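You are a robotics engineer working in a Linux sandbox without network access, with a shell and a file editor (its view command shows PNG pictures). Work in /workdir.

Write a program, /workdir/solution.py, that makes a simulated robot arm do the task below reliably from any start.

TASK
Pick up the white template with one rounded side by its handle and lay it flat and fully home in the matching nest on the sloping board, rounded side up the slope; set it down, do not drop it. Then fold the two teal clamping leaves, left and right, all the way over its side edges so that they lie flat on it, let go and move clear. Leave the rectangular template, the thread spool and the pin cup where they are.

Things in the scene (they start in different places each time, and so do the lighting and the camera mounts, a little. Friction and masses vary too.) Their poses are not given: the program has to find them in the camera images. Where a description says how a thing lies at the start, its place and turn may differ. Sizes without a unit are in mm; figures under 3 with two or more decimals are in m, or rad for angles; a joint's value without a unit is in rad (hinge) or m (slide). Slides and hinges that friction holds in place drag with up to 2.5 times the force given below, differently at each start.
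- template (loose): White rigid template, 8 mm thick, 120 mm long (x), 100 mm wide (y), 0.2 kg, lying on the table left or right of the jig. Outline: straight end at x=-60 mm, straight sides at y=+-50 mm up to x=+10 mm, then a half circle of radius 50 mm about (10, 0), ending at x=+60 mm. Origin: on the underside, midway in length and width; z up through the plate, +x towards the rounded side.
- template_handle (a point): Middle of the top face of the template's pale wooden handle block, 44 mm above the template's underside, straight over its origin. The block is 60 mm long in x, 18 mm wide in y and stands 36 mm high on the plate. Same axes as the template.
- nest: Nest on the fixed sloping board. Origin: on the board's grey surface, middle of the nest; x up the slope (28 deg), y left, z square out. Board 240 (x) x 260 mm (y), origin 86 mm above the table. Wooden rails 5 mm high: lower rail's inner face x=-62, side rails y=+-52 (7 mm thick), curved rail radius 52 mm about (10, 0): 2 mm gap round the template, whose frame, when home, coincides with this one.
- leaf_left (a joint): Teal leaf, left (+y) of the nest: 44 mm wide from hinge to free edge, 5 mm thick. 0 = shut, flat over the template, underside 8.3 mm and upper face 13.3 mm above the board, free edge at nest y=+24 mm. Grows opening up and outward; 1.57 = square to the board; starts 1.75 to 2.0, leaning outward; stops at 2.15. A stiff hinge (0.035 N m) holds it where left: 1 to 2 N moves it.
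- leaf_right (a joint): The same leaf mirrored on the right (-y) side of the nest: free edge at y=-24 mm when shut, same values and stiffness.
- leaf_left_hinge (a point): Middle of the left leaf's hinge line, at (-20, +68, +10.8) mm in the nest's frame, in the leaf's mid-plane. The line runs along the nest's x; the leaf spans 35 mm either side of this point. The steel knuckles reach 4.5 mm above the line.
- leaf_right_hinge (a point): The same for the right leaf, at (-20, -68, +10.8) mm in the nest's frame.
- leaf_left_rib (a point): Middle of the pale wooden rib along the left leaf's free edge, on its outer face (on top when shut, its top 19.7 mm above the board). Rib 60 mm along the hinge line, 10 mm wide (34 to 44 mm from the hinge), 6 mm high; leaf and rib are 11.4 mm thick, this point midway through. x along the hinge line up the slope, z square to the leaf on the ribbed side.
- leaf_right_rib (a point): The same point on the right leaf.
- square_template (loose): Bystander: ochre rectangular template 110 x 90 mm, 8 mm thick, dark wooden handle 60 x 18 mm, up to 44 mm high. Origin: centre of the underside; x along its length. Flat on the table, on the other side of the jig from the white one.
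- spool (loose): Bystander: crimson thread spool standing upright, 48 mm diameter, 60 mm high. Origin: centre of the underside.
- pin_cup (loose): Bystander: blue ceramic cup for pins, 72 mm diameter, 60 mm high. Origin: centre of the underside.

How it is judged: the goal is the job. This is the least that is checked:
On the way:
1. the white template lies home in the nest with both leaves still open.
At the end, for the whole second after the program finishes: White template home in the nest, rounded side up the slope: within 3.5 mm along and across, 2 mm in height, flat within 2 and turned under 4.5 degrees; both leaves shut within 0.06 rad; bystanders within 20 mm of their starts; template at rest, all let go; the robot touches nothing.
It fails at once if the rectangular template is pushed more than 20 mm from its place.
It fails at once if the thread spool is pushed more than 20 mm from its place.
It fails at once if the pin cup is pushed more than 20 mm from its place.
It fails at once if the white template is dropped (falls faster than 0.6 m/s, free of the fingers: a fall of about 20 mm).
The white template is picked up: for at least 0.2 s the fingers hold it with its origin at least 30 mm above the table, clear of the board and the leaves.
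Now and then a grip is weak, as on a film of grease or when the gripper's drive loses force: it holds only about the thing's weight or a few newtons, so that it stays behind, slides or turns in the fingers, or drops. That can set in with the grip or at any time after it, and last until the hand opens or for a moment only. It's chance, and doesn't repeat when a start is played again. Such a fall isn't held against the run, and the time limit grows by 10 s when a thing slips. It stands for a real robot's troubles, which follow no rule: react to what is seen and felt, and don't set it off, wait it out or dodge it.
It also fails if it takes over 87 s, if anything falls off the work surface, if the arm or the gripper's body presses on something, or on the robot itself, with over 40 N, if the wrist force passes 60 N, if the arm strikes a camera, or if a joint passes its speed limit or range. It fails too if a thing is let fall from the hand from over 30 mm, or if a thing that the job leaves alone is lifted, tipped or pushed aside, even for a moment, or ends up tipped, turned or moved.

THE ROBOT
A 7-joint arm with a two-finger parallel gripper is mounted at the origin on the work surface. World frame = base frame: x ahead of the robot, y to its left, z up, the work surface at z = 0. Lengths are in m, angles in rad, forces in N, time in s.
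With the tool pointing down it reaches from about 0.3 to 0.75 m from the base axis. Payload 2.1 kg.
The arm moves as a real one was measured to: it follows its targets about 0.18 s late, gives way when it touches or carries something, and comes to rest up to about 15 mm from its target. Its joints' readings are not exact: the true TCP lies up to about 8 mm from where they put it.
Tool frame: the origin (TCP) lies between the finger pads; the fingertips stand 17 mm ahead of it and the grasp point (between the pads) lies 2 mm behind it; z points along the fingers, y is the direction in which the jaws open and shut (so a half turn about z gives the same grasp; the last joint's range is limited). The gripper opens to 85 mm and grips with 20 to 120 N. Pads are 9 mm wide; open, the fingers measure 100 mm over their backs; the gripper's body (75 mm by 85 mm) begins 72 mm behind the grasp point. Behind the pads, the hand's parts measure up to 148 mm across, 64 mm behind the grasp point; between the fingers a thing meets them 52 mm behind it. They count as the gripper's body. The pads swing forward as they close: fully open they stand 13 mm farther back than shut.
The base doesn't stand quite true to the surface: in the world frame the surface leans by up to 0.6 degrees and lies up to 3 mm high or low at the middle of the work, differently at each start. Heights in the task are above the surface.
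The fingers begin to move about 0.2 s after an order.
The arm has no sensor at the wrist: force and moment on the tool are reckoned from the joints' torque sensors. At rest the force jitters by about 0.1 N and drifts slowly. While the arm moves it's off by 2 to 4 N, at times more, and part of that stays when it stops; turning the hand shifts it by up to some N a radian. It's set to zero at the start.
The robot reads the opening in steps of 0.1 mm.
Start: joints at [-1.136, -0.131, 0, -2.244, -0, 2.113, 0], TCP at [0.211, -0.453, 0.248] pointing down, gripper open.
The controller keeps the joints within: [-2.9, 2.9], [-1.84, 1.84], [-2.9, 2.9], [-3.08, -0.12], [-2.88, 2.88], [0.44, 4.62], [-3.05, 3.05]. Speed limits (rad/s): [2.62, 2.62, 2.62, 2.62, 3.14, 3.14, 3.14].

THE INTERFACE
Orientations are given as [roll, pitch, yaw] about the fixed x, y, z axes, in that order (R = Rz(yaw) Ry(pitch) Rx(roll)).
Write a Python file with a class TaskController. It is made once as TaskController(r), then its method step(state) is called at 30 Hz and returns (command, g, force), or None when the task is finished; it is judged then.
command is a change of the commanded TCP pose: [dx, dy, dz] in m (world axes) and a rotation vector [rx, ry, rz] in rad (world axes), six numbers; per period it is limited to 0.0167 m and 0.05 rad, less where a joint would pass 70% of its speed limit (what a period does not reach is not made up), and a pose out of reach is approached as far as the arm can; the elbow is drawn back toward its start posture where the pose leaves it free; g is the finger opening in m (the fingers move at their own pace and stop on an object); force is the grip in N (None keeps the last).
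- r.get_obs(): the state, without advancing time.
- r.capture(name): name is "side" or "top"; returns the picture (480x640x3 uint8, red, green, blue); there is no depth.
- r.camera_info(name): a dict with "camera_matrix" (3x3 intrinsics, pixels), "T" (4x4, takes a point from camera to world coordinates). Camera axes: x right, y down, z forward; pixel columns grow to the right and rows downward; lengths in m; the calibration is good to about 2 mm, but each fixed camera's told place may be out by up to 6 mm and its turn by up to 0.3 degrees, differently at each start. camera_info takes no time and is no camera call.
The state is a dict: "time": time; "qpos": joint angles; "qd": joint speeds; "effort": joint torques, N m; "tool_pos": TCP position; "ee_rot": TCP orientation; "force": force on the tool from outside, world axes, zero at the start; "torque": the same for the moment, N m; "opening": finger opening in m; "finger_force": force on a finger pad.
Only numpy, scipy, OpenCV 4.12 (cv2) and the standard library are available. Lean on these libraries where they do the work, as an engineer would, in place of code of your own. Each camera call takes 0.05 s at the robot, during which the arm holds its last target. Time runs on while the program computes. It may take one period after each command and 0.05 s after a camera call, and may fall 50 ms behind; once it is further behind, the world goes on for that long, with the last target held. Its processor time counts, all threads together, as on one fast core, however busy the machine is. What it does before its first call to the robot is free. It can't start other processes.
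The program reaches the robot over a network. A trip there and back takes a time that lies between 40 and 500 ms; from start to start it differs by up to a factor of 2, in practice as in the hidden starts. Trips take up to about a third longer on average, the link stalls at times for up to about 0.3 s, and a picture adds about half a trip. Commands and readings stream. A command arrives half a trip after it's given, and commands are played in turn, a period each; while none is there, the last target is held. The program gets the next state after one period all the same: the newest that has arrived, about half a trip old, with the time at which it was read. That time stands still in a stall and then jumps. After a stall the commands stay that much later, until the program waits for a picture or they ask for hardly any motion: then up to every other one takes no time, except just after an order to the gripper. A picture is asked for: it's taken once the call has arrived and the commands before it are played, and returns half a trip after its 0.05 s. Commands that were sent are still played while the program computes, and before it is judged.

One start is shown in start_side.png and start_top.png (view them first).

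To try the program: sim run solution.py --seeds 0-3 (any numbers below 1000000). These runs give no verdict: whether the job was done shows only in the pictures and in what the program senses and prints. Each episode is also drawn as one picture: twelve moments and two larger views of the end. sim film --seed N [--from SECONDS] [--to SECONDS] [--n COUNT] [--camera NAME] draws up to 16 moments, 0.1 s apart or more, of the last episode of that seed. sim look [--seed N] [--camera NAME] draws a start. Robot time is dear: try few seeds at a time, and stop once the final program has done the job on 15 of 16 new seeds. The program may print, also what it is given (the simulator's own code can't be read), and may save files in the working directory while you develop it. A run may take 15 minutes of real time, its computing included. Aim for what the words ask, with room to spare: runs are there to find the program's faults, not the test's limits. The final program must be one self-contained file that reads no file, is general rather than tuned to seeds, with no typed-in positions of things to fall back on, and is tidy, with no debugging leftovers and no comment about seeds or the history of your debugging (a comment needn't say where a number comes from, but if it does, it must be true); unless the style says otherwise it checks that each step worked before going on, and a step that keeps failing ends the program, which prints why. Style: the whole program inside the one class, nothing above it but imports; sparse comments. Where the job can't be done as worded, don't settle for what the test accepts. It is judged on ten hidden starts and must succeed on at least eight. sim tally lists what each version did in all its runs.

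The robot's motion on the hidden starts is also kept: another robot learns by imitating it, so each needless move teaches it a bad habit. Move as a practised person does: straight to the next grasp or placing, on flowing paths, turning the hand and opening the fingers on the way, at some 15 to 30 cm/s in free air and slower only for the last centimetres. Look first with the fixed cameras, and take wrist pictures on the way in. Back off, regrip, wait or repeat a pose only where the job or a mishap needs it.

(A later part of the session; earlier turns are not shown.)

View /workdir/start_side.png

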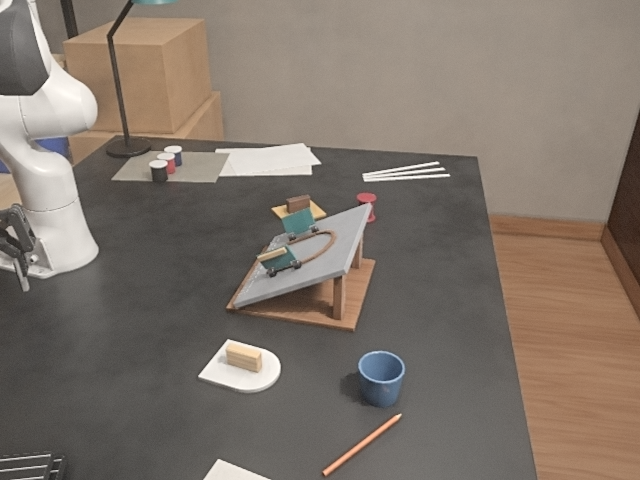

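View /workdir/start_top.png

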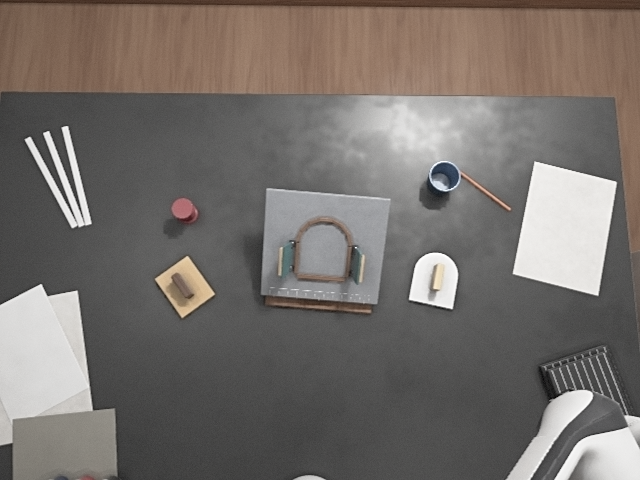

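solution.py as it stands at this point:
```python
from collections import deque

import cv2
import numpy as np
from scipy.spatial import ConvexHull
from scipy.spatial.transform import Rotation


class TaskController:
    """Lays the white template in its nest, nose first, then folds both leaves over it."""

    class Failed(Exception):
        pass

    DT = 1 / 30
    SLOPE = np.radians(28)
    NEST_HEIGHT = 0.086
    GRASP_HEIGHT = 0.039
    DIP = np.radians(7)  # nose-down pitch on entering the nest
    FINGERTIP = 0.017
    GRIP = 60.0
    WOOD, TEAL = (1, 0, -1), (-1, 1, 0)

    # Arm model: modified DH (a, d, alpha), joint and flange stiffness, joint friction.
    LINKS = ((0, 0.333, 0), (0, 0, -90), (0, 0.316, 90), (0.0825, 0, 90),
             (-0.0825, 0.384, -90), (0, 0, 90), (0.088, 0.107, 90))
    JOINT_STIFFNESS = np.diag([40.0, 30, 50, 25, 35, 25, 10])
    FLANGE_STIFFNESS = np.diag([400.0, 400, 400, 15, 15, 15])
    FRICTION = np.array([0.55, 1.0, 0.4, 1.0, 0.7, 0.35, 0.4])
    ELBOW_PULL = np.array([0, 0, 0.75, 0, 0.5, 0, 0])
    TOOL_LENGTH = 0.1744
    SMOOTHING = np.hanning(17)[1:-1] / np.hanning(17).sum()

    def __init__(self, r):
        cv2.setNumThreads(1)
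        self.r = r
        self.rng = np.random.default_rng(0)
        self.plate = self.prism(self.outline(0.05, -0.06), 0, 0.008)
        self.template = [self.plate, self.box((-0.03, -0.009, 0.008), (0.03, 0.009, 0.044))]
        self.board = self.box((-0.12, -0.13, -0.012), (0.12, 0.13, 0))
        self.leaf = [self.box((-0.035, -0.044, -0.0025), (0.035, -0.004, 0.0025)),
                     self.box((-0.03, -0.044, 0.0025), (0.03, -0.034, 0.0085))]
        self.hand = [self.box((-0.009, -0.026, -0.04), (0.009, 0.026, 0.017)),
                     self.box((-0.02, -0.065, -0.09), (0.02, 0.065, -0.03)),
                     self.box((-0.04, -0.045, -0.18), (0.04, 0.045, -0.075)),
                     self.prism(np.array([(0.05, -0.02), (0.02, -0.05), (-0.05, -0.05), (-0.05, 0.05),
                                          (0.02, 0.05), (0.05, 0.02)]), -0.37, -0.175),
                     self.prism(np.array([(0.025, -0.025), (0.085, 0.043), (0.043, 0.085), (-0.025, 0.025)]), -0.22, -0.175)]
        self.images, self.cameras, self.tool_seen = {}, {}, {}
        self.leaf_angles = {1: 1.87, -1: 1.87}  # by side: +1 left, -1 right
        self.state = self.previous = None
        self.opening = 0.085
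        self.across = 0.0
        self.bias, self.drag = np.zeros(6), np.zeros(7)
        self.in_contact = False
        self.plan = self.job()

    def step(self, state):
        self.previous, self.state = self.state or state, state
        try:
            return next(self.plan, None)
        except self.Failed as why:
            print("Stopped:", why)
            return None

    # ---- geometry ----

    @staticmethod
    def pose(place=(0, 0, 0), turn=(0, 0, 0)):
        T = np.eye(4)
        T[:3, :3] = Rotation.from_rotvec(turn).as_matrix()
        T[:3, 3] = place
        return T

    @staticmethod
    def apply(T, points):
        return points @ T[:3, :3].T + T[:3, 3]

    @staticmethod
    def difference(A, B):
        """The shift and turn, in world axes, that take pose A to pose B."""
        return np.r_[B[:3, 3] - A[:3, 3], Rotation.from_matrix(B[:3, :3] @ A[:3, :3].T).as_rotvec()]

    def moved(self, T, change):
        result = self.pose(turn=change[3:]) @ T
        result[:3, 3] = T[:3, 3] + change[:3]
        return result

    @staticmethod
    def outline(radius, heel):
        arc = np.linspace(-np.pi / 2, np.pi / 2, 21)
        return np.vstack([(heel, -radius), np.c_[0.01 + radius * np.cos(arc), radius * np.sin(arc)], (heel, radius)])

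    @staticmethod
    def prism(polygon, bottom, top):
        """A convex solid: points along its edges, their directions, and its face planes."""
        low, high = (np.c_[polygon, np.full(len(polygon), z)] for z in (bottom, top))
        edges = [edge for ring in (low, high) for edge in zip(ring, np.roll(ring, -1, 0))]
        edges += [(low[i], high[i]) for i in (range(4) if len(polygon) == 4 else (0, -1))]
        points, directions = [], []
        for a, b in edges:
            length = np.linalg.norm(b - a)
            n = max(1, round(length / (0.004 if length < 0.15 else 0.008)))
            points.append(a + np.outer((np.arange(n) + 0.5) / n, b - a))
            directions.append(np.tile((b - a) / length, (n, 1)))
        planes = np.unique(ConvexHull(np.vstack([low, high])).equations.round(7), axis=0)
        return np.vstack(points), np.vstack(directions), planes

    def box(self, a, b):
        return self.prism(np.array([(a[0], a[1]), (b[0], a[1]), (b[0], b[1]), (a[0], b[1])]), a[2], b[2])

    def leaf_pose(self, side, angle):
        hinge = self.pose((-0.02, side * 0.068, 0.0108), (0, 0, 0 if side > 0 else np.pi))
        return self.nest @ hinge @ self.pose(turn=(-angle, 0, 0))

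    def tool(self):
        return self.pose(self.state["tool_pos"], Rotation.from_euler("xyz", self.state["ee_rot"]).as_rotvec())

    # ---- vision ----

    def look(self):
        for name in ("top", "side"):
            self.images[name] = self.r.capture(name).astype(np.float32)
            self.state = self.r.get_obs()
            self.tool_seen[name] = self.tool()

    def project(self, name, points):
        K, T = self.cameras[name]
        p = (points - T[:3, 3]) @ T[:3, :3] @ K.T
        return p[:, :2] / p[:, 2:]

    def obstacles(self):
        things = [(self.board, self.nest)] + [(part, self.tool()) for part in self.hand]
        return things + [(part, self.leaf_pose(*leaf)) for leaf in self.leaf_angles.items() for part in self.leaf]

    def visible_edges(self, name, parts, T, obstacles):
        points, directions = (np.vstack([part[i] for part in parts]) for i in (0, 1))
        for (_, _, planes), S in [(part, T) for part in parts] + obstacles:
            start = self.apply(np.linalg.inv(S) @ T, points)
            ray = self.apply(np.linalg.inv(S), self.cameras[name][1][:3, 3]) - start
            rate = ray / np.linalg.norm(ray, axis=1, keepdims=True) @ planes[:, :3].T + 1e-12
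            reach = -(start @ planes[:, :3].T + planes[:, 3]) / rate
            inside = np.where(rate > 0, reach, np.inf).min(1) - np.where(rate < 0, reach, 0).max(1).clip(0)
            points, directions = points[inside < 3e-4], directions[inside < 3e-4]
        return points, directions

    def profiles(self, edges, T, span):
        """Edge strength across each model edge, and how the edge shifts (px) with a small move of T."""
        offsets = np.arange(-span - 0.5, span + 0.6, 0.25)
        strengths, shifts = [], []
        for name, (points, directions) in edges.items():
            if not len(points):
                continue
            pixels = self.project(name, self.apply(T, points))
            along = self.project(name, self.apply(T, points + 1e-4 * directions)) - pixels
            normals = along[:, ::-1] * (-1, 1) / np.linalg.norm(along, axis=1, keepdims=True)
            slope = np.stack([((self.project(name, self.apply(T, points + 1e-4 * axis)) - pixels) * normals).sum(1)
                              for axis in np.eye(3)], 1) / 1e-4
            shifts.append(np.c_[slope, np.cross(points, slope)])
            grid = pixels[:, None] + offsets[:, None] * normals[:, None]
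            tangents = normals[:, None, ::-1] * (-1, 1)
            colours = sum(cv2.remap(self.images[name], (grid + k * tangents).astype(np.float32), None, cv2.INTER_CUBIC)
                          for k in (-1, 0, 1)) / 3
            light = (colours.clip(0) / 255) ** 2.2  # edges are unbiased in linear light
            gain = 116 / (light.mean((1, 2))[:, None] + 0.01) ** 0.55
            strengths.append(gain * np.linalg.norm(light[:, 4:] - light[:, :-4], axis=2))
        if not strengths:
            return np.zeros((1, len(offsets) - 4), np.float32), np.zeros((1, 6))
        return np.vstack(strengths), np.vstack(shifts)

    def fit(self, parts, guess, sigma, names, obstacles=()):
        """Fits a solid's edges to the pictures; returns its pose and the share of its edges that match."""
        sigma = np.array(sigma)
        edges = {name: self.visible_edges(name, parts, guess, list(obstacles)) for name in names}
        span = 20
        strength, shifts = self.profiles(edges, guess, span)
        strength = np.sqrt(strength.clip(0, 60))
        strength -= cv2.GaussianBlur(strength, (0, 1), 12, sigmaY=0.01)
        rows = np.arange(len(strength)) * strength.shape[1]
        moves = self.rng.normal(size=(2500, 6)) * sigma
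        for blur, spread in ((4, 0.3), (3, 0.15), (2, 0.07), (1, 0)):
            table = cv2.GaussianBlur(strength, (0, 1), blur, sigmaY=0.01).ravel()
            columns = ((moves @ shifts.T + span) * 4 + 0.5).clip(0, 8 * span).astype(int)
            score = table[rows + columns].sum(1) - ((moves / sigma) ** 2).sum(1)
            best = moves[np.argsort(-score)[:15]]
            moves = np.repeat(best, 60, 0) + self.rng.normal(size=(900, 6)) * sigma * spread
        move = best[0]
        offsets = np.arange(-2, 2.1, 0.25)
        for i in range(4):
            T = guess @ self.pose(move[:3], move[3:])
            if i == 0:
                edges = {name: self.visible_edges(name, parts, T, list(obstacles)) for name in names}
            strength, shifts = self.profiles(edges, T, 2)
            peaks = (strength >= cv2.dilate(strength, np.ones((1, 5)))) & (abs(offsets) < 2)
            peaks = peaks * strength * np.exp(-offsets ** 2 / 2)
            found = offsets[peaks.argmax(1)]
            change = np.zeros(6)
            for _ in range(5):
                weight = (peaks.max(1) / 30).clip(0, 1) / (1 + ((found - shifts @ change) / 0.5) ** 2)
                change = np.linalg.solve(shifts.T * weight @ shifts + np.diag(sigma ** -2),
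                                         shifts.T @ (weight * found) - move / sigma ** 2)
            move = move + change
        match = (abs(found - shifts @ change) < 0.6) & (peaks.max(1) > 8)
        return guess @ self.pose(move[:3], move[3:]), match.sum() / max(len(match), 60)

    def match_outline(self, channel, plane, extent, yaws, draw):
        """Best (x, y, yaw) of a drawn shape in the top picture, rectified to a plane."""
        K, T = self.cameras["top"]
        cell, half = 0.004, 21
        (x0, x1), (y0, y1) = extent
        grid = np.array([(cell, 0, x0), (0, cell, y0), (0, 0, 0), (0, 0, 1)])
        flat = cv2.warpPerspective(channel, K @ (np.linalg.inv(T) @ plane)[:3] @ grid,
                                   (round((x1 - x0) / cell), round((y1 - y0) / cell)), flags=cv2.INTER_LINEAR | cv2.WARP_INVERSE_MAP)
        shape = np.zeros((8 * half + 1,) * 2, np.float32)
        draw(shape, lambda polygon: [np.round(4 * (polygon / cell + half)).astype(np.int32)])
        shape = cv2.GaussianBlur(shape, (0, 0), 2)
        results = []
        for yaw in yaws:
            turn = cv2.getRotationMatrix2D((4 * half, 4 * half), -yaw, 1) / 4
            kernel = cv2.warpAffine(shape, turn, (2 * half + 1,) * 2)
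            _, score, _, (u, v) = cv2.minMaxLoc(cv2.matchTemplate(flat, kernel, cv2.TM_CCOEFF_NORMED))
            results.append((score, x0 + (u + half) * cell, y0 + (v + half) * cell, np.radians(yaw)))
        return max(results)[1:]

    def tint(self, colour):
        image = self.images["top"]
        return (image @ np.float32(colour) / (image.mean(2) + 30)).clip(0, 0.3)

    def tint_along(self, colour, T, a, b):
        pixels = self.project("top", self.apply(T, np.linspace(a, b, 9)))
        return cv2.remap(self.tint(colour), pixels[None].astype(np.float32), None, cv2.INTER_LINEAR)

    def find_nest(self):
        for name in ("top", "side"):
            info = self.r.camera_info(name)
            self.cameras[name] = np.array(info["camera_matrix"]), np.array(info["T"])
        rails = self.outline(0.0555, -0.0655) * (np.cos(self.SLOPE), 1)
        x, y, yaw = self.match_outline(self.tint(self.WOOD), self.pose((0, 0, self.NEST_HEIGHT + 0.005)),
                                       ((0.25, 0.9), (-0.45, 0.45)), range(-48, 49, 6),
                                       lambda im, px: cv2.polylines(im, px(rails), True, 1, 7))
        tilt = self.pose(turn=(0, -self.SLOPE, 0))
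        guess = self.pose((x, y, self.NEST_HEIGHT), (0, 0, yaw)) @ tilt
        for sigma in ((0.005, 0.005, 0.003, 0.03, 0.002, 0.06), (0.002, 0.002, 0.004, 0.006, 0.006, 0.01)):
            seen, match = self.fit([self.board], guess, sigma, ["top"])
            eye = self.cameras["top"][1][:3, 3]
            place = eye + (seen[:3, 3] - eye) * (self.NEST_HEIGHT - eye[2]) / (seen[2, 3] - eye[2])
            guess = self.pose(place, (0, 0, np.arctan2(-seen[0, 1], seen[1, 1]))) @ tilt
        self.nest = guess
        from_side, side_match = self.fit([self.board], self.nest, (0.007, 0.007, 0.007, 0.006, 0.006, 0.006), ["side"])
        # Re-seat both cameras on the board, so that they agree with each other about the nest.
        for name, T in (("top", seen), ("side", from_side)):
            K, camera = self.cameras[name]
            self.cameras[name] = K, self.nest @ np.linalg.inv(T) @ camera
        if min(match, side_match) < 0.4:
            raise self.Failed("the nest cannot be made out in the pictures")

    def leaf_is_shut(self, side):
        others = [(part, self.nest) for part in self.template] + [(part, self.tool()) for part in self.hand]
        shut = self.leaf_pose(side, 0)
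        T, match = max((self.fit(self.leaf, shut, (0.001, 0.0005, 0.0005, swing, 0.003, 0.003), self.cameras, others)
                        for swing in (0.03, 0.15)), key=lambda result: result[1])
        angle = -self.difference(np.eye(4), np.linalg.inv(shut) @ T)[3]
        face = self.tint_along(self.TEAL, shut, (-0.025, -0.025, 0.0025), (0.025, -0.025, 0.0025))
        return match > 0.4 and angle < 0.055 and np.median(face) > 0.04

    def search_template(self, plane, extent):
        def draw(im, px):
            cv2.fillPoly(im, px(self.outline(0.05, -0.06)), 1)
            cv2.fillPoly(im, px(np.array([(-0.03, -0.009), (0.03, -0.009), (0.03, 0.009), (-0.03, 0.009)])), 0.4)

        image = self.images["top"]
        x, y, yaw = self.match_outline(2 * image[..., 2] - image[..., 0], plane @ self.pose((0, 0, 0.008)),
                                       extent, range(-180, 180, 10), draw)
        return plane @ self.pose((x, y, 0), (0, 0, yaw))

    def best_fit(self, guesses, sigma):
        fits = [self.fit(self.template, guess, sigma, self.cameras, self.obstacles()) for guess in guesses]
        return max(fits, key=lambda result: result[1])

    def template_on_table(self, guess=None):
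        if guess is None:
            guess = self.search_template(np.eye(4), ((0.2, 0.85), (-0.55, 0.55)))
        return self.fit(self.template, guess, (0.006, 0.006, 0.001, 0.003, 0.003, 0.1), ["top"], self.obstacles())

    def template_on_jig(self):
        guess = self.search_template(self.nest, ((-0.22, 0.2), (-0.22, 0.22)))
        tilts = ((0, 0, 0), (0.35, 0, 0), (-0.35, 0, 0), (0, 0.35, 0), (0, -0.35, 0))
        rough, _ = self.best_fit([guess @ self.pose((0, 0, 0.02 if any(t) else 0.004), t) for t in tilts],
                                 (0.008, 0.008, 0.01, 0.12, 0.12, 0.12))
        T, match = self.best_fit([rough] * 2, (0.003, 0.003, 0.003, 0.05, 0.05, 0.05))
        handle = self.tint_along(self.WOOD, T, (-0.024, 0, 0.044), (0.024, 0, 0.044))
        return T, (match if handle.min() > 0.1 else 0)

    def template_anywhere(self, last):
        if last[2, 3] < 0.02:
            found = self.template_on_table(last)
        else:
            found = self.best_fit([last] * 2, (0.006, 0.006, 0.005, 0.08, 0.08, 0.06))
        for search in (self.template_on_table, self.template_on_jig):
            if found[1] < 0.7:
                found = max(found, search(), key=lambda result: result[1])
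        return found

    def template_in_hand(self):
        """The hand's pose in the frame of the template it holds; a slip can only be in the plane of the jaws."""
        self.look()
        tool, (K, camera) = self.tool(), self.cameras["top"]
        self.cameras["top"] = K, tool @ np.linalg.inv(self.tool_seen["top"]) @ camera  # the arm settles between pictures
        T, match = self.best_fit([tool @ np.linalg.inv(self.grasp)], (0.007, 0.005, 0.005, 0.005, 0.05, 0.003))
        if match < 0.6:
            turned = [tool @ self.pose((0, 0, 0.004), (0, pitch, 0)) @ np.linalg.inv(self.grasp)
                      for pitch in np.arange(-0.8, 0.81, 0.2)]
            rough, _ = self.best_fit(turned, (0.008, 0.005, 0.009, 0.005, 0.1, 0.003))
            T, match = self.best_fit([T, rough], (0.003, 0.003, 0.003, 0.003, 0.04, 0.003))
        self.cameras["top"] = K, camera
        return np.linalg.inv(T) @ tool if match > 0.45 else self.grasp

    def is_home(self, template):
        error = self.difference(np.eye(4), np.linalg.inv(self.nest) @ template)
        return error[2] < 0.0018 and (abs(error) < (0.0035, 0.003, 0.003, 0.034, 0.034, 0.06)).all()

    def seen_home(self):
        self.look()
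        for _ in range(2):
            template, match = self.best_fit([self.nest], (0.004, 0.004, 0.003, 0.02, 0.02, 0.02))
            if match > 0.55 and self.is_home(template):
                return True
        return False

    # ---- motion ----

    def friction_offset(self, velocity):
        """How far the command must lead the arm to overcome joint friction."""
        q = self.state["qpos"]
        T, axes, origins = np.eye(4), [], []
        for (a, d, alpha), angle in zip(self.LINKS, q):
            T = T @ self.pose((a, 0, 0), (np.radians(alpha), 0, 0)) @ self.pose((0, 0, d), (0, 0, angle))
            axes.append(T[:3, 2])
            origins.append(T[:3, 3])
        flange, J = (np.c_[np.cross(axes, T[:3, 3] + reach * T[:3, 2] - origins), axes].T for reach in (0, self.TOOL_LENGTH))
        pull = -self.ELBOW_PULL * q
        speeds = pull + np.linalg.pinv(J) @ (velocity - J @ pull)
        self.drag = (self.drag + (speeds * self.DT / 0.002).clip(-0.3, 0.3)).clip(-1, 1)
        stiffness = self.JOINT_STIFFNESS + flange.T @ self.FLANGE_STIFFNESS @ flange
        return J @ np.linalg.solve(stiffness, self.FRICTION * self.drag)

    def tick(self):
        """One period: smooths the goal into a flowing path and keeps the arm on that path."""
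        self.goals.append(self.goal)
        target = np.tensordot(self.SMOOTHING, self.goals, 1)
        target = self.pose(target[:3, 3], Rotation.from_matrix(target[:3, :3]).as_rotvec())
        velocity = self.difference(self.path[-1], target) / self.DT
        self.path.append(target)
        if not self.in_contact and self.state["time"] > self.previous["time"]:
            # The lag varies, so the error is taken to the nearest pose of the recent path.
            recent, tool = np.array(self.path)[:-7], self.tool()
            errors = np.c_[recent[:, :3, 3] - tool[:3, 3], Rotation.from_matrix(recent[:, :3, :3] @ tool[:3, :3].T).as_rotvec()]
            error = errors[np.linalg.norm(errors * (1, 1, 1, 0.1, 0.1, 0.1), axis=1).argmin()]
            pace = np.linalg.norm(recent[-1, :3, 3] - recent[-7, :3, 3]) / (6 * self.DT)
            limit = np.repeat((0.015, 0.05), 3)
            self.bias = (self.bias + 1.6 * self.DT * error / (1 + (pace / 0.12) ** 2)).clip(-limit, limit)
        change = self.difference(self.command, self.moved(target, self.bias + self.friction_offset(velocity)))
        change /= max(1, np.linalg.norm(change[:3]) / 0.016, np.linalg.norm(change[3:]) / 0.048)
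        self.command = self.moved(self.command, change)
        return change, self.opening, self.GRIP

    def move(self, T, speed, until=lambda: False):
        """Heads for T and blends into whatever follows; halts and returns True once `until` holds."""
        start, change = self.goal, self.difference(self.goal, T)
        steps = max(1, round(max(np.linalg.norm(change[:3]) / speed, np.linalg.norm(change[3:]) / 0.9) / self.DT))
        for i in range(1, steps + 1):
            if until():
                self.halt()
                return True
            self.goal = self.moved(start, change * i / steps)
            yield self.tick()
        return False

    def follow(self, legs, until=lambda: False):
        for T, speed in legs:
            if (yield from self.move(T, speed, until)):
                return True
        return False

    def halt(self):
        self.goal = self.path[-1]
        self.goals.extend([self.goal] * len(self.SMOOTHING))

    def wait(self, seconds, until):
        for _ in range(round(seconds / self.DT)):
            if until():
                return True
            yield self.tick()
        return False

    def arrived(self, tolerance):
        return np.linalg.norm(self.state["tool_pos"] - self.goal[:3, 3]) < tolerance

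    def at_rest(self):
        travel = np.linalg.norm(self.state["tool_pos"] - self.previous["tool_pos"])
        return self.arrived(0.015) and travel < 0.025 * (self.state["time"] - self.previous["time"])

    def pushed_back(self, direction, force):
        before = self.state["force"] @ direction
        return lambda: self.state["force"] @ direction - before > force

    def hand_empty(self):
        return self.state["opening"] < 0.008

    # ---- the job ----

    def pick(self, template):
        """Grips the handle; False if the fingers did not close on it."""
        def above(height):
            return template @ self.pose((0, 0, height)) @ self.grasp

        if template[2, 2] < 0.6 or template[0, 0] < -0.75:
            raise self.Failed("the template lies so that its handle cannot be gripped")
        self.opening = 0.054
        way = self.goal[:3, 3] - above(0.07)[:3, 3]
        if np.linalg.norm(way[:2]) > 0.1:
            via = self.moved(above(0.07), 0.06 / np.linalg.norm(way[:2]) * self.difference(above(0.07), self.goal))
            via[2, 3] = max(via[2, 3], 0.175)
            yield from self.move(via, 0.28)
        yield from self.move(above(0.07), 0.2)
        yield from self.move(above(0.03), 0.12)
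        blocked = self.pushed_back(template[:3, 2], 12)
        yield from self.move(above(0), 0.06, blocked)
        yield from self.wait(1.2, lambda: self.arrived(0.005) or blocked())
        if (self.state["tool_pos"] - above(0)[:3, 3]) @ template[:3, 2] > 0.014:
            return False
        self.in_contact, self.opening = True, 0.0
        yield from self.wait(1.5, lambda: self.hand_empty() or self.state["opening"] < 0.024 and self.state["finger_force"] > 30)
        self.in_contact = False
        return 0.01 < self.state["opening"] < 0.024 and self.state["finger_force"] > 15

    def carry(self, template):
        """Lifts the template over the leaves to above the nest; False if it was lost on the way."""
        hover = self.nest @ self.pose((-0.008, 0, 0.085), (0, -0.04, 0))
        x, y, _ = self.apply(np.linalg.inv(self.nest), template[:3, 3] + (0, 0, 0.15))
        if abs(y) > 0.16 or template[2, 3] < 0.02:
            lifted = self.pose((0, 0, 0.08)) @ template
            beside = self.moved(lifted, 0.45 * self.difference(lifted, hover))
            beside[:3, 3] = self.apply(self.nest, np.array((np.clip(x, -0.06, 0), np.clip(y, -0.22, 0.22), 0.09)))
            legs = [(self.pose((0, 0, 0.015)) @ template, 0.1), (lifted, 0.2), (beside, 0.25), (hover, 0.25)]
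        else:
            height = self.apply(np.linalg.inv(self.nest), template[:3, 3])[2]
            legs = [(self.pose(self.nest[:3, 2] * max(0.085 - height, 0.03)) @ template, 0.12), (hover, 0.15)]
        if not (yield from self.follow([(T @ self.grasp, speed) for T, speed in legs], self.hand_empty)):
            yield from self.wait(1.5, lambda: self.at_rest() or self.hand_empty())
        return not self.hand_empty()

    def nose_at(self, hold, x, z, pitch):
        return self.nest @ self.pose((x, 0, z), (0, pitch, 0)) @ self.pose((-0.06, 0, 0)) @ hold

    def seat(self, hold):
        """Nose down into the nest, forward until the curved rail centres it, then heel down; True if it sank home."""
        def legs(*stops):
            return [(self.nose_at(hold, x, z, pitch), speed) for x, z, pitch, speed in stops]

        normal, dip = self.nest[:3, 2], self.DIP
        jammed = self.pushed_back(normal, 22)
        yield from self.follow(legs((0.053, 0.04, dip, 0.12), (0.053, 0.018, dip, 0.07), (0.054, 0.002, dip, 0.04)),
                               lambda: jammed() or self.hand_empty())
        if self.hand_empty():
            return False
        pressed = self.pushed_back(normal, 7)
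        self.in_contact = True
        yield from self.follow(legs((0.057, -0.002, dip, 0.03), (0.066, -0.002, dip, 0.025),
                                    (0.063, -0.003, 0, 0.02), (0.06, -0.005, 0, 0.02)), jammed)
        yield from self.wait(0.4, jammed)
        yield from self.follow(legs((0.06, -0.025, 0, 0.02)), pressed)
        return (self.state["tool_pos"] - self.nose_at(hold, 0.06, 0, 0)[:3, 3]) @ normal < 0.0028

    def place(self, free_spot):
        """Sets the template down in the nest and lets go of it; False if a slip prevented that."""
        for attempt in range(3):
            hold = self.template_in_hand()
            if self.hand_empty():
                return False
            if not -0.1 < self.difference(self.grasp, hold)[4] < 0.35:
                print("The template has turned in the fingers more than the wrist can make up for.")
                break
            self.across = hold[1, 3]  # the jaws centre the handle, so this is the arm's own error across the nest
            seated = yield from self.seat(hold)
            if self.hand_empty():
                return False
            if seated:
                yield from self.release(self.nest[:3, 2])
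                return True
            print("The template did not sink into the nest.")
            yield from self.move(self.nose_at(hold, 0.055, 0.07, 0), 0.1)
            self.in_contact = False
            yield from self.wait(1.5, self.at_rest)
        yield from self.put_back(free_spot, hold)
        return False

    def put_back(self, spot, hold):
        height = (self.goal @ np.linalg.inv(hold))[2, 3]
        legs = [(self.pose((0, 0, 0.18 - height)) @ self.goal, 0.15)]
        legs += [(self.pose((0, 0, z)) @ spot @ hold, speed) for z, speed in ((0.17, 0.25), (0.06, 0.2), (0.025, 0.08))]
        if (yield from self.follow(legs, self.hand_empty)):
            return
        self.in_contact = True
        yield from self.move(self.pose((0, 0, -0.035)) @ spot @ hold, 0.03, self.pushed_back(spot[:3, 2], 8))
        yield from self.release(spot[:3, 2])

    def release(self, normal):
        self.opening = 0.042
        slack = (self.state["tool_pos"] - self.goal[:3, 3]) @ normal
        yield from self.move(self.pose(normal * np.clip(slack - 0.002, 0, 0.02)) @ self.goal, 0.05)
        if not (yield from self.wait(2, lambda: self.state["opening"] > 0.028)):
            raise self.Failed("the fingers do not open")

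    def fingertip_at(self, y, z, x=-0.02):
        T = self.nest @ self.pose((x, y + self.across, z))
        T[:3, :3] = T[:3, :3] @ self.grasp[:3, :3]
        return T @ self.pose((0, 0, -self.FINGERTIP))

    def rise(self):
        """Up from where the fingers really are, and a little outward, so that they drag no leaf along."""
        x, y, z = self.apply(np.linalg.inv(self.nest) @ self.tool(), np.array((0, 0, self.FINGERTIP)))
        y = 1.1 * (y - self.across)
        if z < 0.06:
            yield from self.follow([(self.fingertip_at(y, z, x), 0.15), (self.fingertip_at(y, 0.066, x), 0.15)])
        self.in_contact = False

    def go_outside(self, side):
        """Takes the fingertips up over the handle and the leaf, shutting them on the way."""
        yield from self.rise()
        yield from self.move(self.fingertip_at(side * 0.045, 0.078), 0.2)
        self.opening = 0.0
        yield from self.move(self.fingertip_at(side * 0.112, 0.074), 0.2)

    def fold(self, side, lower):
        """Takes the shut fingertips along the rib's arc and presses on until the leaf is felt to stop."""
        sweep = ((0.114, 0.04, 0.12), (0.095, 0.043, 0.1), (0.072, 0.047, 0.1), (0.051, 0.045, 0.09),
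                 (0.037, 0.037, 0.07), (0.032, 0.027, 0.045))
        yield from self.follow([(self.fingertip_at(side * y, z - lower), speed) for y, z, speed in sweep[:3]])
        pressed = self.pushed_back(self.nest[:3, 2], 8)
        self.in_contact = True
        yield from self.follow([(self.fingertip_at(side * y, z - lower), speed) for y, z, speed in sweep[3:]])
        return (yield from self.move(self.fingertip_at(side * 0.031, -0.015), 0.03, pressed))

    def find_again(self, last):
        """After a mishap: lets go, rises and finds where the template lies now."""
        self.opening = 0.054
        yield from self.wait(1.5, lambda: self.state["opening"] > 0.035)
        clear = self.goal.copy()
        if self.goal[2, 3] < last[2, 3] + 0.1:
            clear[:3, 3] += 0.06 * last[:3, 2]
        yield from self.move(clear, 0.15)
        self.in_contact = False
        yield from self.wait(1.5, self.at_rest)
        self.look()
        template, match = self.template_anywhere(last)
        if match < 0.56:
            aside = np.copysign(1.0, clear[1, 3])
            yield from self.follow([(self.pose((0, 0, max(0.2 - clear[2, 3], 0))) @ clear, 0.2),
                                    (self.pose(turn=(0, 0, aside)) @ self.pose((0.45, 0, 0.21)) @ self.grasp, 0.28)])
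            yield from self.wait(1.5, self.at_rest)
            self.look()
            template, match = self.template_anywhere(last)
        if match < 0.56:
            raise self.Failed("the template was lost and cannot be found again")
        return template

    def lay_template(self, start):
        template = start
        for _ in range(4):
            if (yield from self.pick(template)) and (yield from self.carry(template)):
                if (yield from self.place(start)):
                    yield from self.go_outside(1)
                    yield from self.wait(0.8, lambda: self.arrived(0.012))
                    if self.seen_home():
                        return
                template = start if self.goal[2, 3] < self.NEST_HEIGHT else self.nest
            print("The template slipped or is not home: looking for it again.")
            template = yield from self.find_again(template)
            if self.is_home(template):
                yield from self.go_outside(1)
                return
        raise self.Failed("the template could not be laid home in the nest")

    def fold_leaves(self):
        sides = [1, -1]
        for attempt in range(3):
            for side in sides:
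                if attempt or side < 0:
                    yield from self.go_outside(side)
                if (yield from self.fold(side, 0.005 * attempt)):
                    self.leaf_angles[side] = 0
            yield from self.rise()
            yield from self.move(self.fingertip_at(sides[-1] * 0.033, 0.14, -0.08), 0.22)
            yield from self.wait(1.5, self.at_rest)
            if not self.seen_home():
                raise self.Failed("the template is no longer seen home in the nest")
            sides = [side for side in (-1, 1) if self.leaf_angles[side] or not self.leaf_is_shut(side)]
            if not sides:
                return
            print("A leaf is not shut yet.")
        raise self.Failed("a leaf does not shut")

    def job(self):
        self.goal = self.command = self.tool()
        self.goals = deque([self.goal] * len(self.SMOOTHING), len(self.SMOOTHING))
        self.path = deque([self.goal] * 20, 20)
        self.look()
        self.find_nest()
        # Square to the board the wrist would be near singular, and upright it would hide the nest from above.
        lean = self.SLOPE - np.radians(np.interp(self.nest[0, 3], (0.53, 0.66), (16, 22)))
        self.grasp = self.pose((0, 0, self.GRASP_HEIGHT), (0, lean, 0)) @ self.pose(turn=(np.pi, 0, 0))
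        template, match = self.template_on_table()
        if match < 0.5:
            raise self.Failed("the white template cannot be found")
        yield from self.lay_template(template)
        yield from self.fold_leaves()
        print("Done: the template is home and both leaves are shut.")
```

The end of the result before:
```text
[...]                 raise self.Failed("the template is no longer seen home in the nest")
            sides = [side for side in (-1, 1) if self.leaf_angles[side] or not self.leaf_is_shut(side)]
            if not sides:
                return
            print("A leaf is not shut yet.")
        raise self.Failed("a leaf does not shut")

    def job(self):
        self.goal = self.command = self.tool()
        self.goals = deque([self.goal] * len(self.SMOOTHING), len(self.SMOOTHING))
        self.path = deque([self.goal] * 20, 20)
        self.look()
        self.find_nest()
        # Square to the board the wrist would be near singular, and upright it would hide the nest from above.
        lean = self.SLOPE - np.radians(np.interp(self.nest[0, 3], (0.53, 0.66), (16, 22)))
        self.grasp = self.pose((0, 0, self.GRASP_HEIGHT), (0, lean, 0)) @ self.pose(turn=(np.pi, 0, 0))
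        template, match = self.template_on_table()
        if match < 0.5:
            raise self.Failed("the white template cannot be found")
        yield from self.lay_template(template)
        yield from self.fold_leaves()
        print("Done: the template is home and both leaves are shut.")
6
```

```bash
cd /workdir; python - <<'E'
s=open('solution.py').read()
def rep(a,b):
    global s
    assert a in s,a
    s=s.replace(a,b)
rep("""        self.plate = self.prism(self.outline(0.05, -0.06), 0, 0.008)
        self.template = [self.plate, self.box(""","""        self.template = [self.prism(self.outline(0.05, -0.06), 0, 0.008),
                         self.box(""")
rep("""(0.043, 0.085), (-0.025, 0.025)]), -0.22, -0.175)]""","""(0.043, 0.085), (-0.025, 0.025)]),
                                -0.22, -0.175)]""")
rep("edges are unbiased in linear light","bright edges spread less in linear light")
rep("list(obstacles)","obstacles")
rep("for part in parts] + obstacles:","for part in parts] + list(obstacles):")
rep("""        for i in range(4):
            T = guess @ self.pose(move[:3], move[3:])
            if i == 0:
                edges = {name: self.visible_edges(name, parts, T, obstacles) for name in names}
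            strength, shifts = self.profiles(edges, T, 2)
""","""        T = guess @ self.pose(move[:3], move[3:])
        edges = {name: self.visible_edges(name, parts, T, obstacles) for name in names}
        for _ in range(4):
            strength, shifts = self.profiles(edges, T, 2)
""")
rep("""            move = move + change
""","""            move = move + change
            T = guess @ self.pose(move[:3], move[3:])
""")
rep("return guess @ self.pose(move[:3], move[3:]), match.sum()","return T, match.sum()")
rep("""        flat = cv2.warpPerspective(channel, K @ (np.linalg.inv(T) @ plane)[:3] @ grid,
                                   (round((x1 - x0) / cell), round((y1 - y0) / cell)), flags""","""        size = round((x1 - x0) / cell), round((y1 - y0) / cell)
        flat = cv2.warpPerspective(channel, K @ (np.linalg.inv(T) @ plane)[:3] @ grid, size,
                                   flags""")
rep("""axes].T for reach in""","""axes].T
                     for reach in""")
rep("""            errors = np.c_[recent[:, :3, 3] - tool[:3, 3], Rotation""","""            errors = np.c_[recent[:, :3, 3] - tool[:3, 3],
                           Rotation""")
rep("""lambda: self.hand_empty() or self.state["opening"] < 0.024 and self.state["finger_force"] > 30)""","""lambda: self.hand_empty() or self.gripping(30))""")
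rep("""        return 0.01 < self.state["opening"] < 0.024 and self.state["finger_force"] > 15""","        return self.gripping(15)")
rep("""    def hand_empty(self):""","""    def gripping(self, force):
        return 0.01 < self.state["opening"] < 0.024 and self.state["finger_force"] > force

    def hand_empty(self):""")
rep("""        legs += [(self.pose((0, 0, z)) @ spot @ hold, speed) for z""","""        legs += [(self.pose((0, 0, z)) @ spot @ hold, speed)
                 for z""")
open('solution.py','w').write(s)
E
awk 'length>120' solution.py; md5sum solution.py; sim run solution.py --seeds 300-307
```

```text
        self.cameras["top"] = K, tool @ np.linalg.inv(self.tool_seen["top"]) @ camera  # the arm settles between pictures
45216b05ef8b9dd047d072fc36bbf990  solution.py
seed 300: ran (24.12 s, 0.24 s of it while the program computed)
  peaks (forces smoothed over 0.04 s; joint_speed as a share of its limit): {'wrist_N': 14.12, 'joint_speed': 0.26}
  printed:
    Done: the template is home and both leaves are shut.
seed 301: ran (28.01 s, 0.23 s of it while the program computed)
  peaks (forces smoothed over 0.04 s; joint_speed as a share of its limit): {'wrist_N': 14.76, 'joint_speed': 0.49}
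  printed:
    The template did not sink into the nest.
    Done: the template is home and both leaves are shut.
seed 302: ran (22.12 s, 0.27 s of it while the program computed)
  peaks (forces smoothed over 0.04 s; joint_speed as a share of its limit): {'wrist_N': 14.37, 'joint_speed': 0.28}
  printed:
    Done: the template is home and both leaves are shut.
seed 303: ran (25.51 s, 0.27 s of it while the program computed)
  peaks (forces smoothed over 0.04 s; joint_speed as a share of its limit): {'wrist_N': 16.21, 'joint_speed': 0.33}
  printed:
    The template slipped or is not home: looking for it again.
    Done: the template is home and both leaves are shut.
seed 304: ran (21.07 s, 0.26 s of it while the program computed)
  peaks (forces smoothed over 0.04 s; joint_speed as a share of its limit): {'wrist_N': 15.45, 'joint_speed': 0.28}
  printed:
    Done: the template is home and both leaves are shut.
seed 305: ran (22.19 s, 0.2 s of it while the program computed)
  peaks (forces smoothed over 0.04 s; joint_speed as a share of its limit): {'wrist_N': 15.32, 'joint_speed': 0.29}
  printed:
    Done: the template is home and both leaves are shut.
seed 306: ran (23.07 s, 0.27 s of it while the program computed)
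  peaks (forces smoothed over 0.04 s; joint_speed as a share of its limit): {'wrist_N': 13.49, 'joint_speed': 0.44}
  printed:
    Done: the template is home and both leaves are shut.
seed 307: ran (22.73 s, 0.2 s of it while the program computed)
  peaks (forces smoothed over 0.04 s; joint_speed as a share of its limit): {'wrist_N': 13.81, 'joint_speed': 0.26}
  printed:
    Done: the template is home and both leaves are shut.
seed 300 drawn, picture: /workdir/pics/film_71_300.png
seed 301 drawn, picture: /workdir/pics/film_71_301.png
seed 302 drawn, picture: /workdir/pics/film_71_302.png
seed 303 drawn, picture: /workdir/pics/film_71_303.png
seed 304 drawn, picture: /workdir/pics/film_71_304.png
seed 305 drawn, picture: /workdir/pics/film_71_305.png
seed 306 drawn, picture: /workdir/pics/film_71_306.png
seed 307 drawn, picture: /workdir/pics/film_71_307.png
8 run
```

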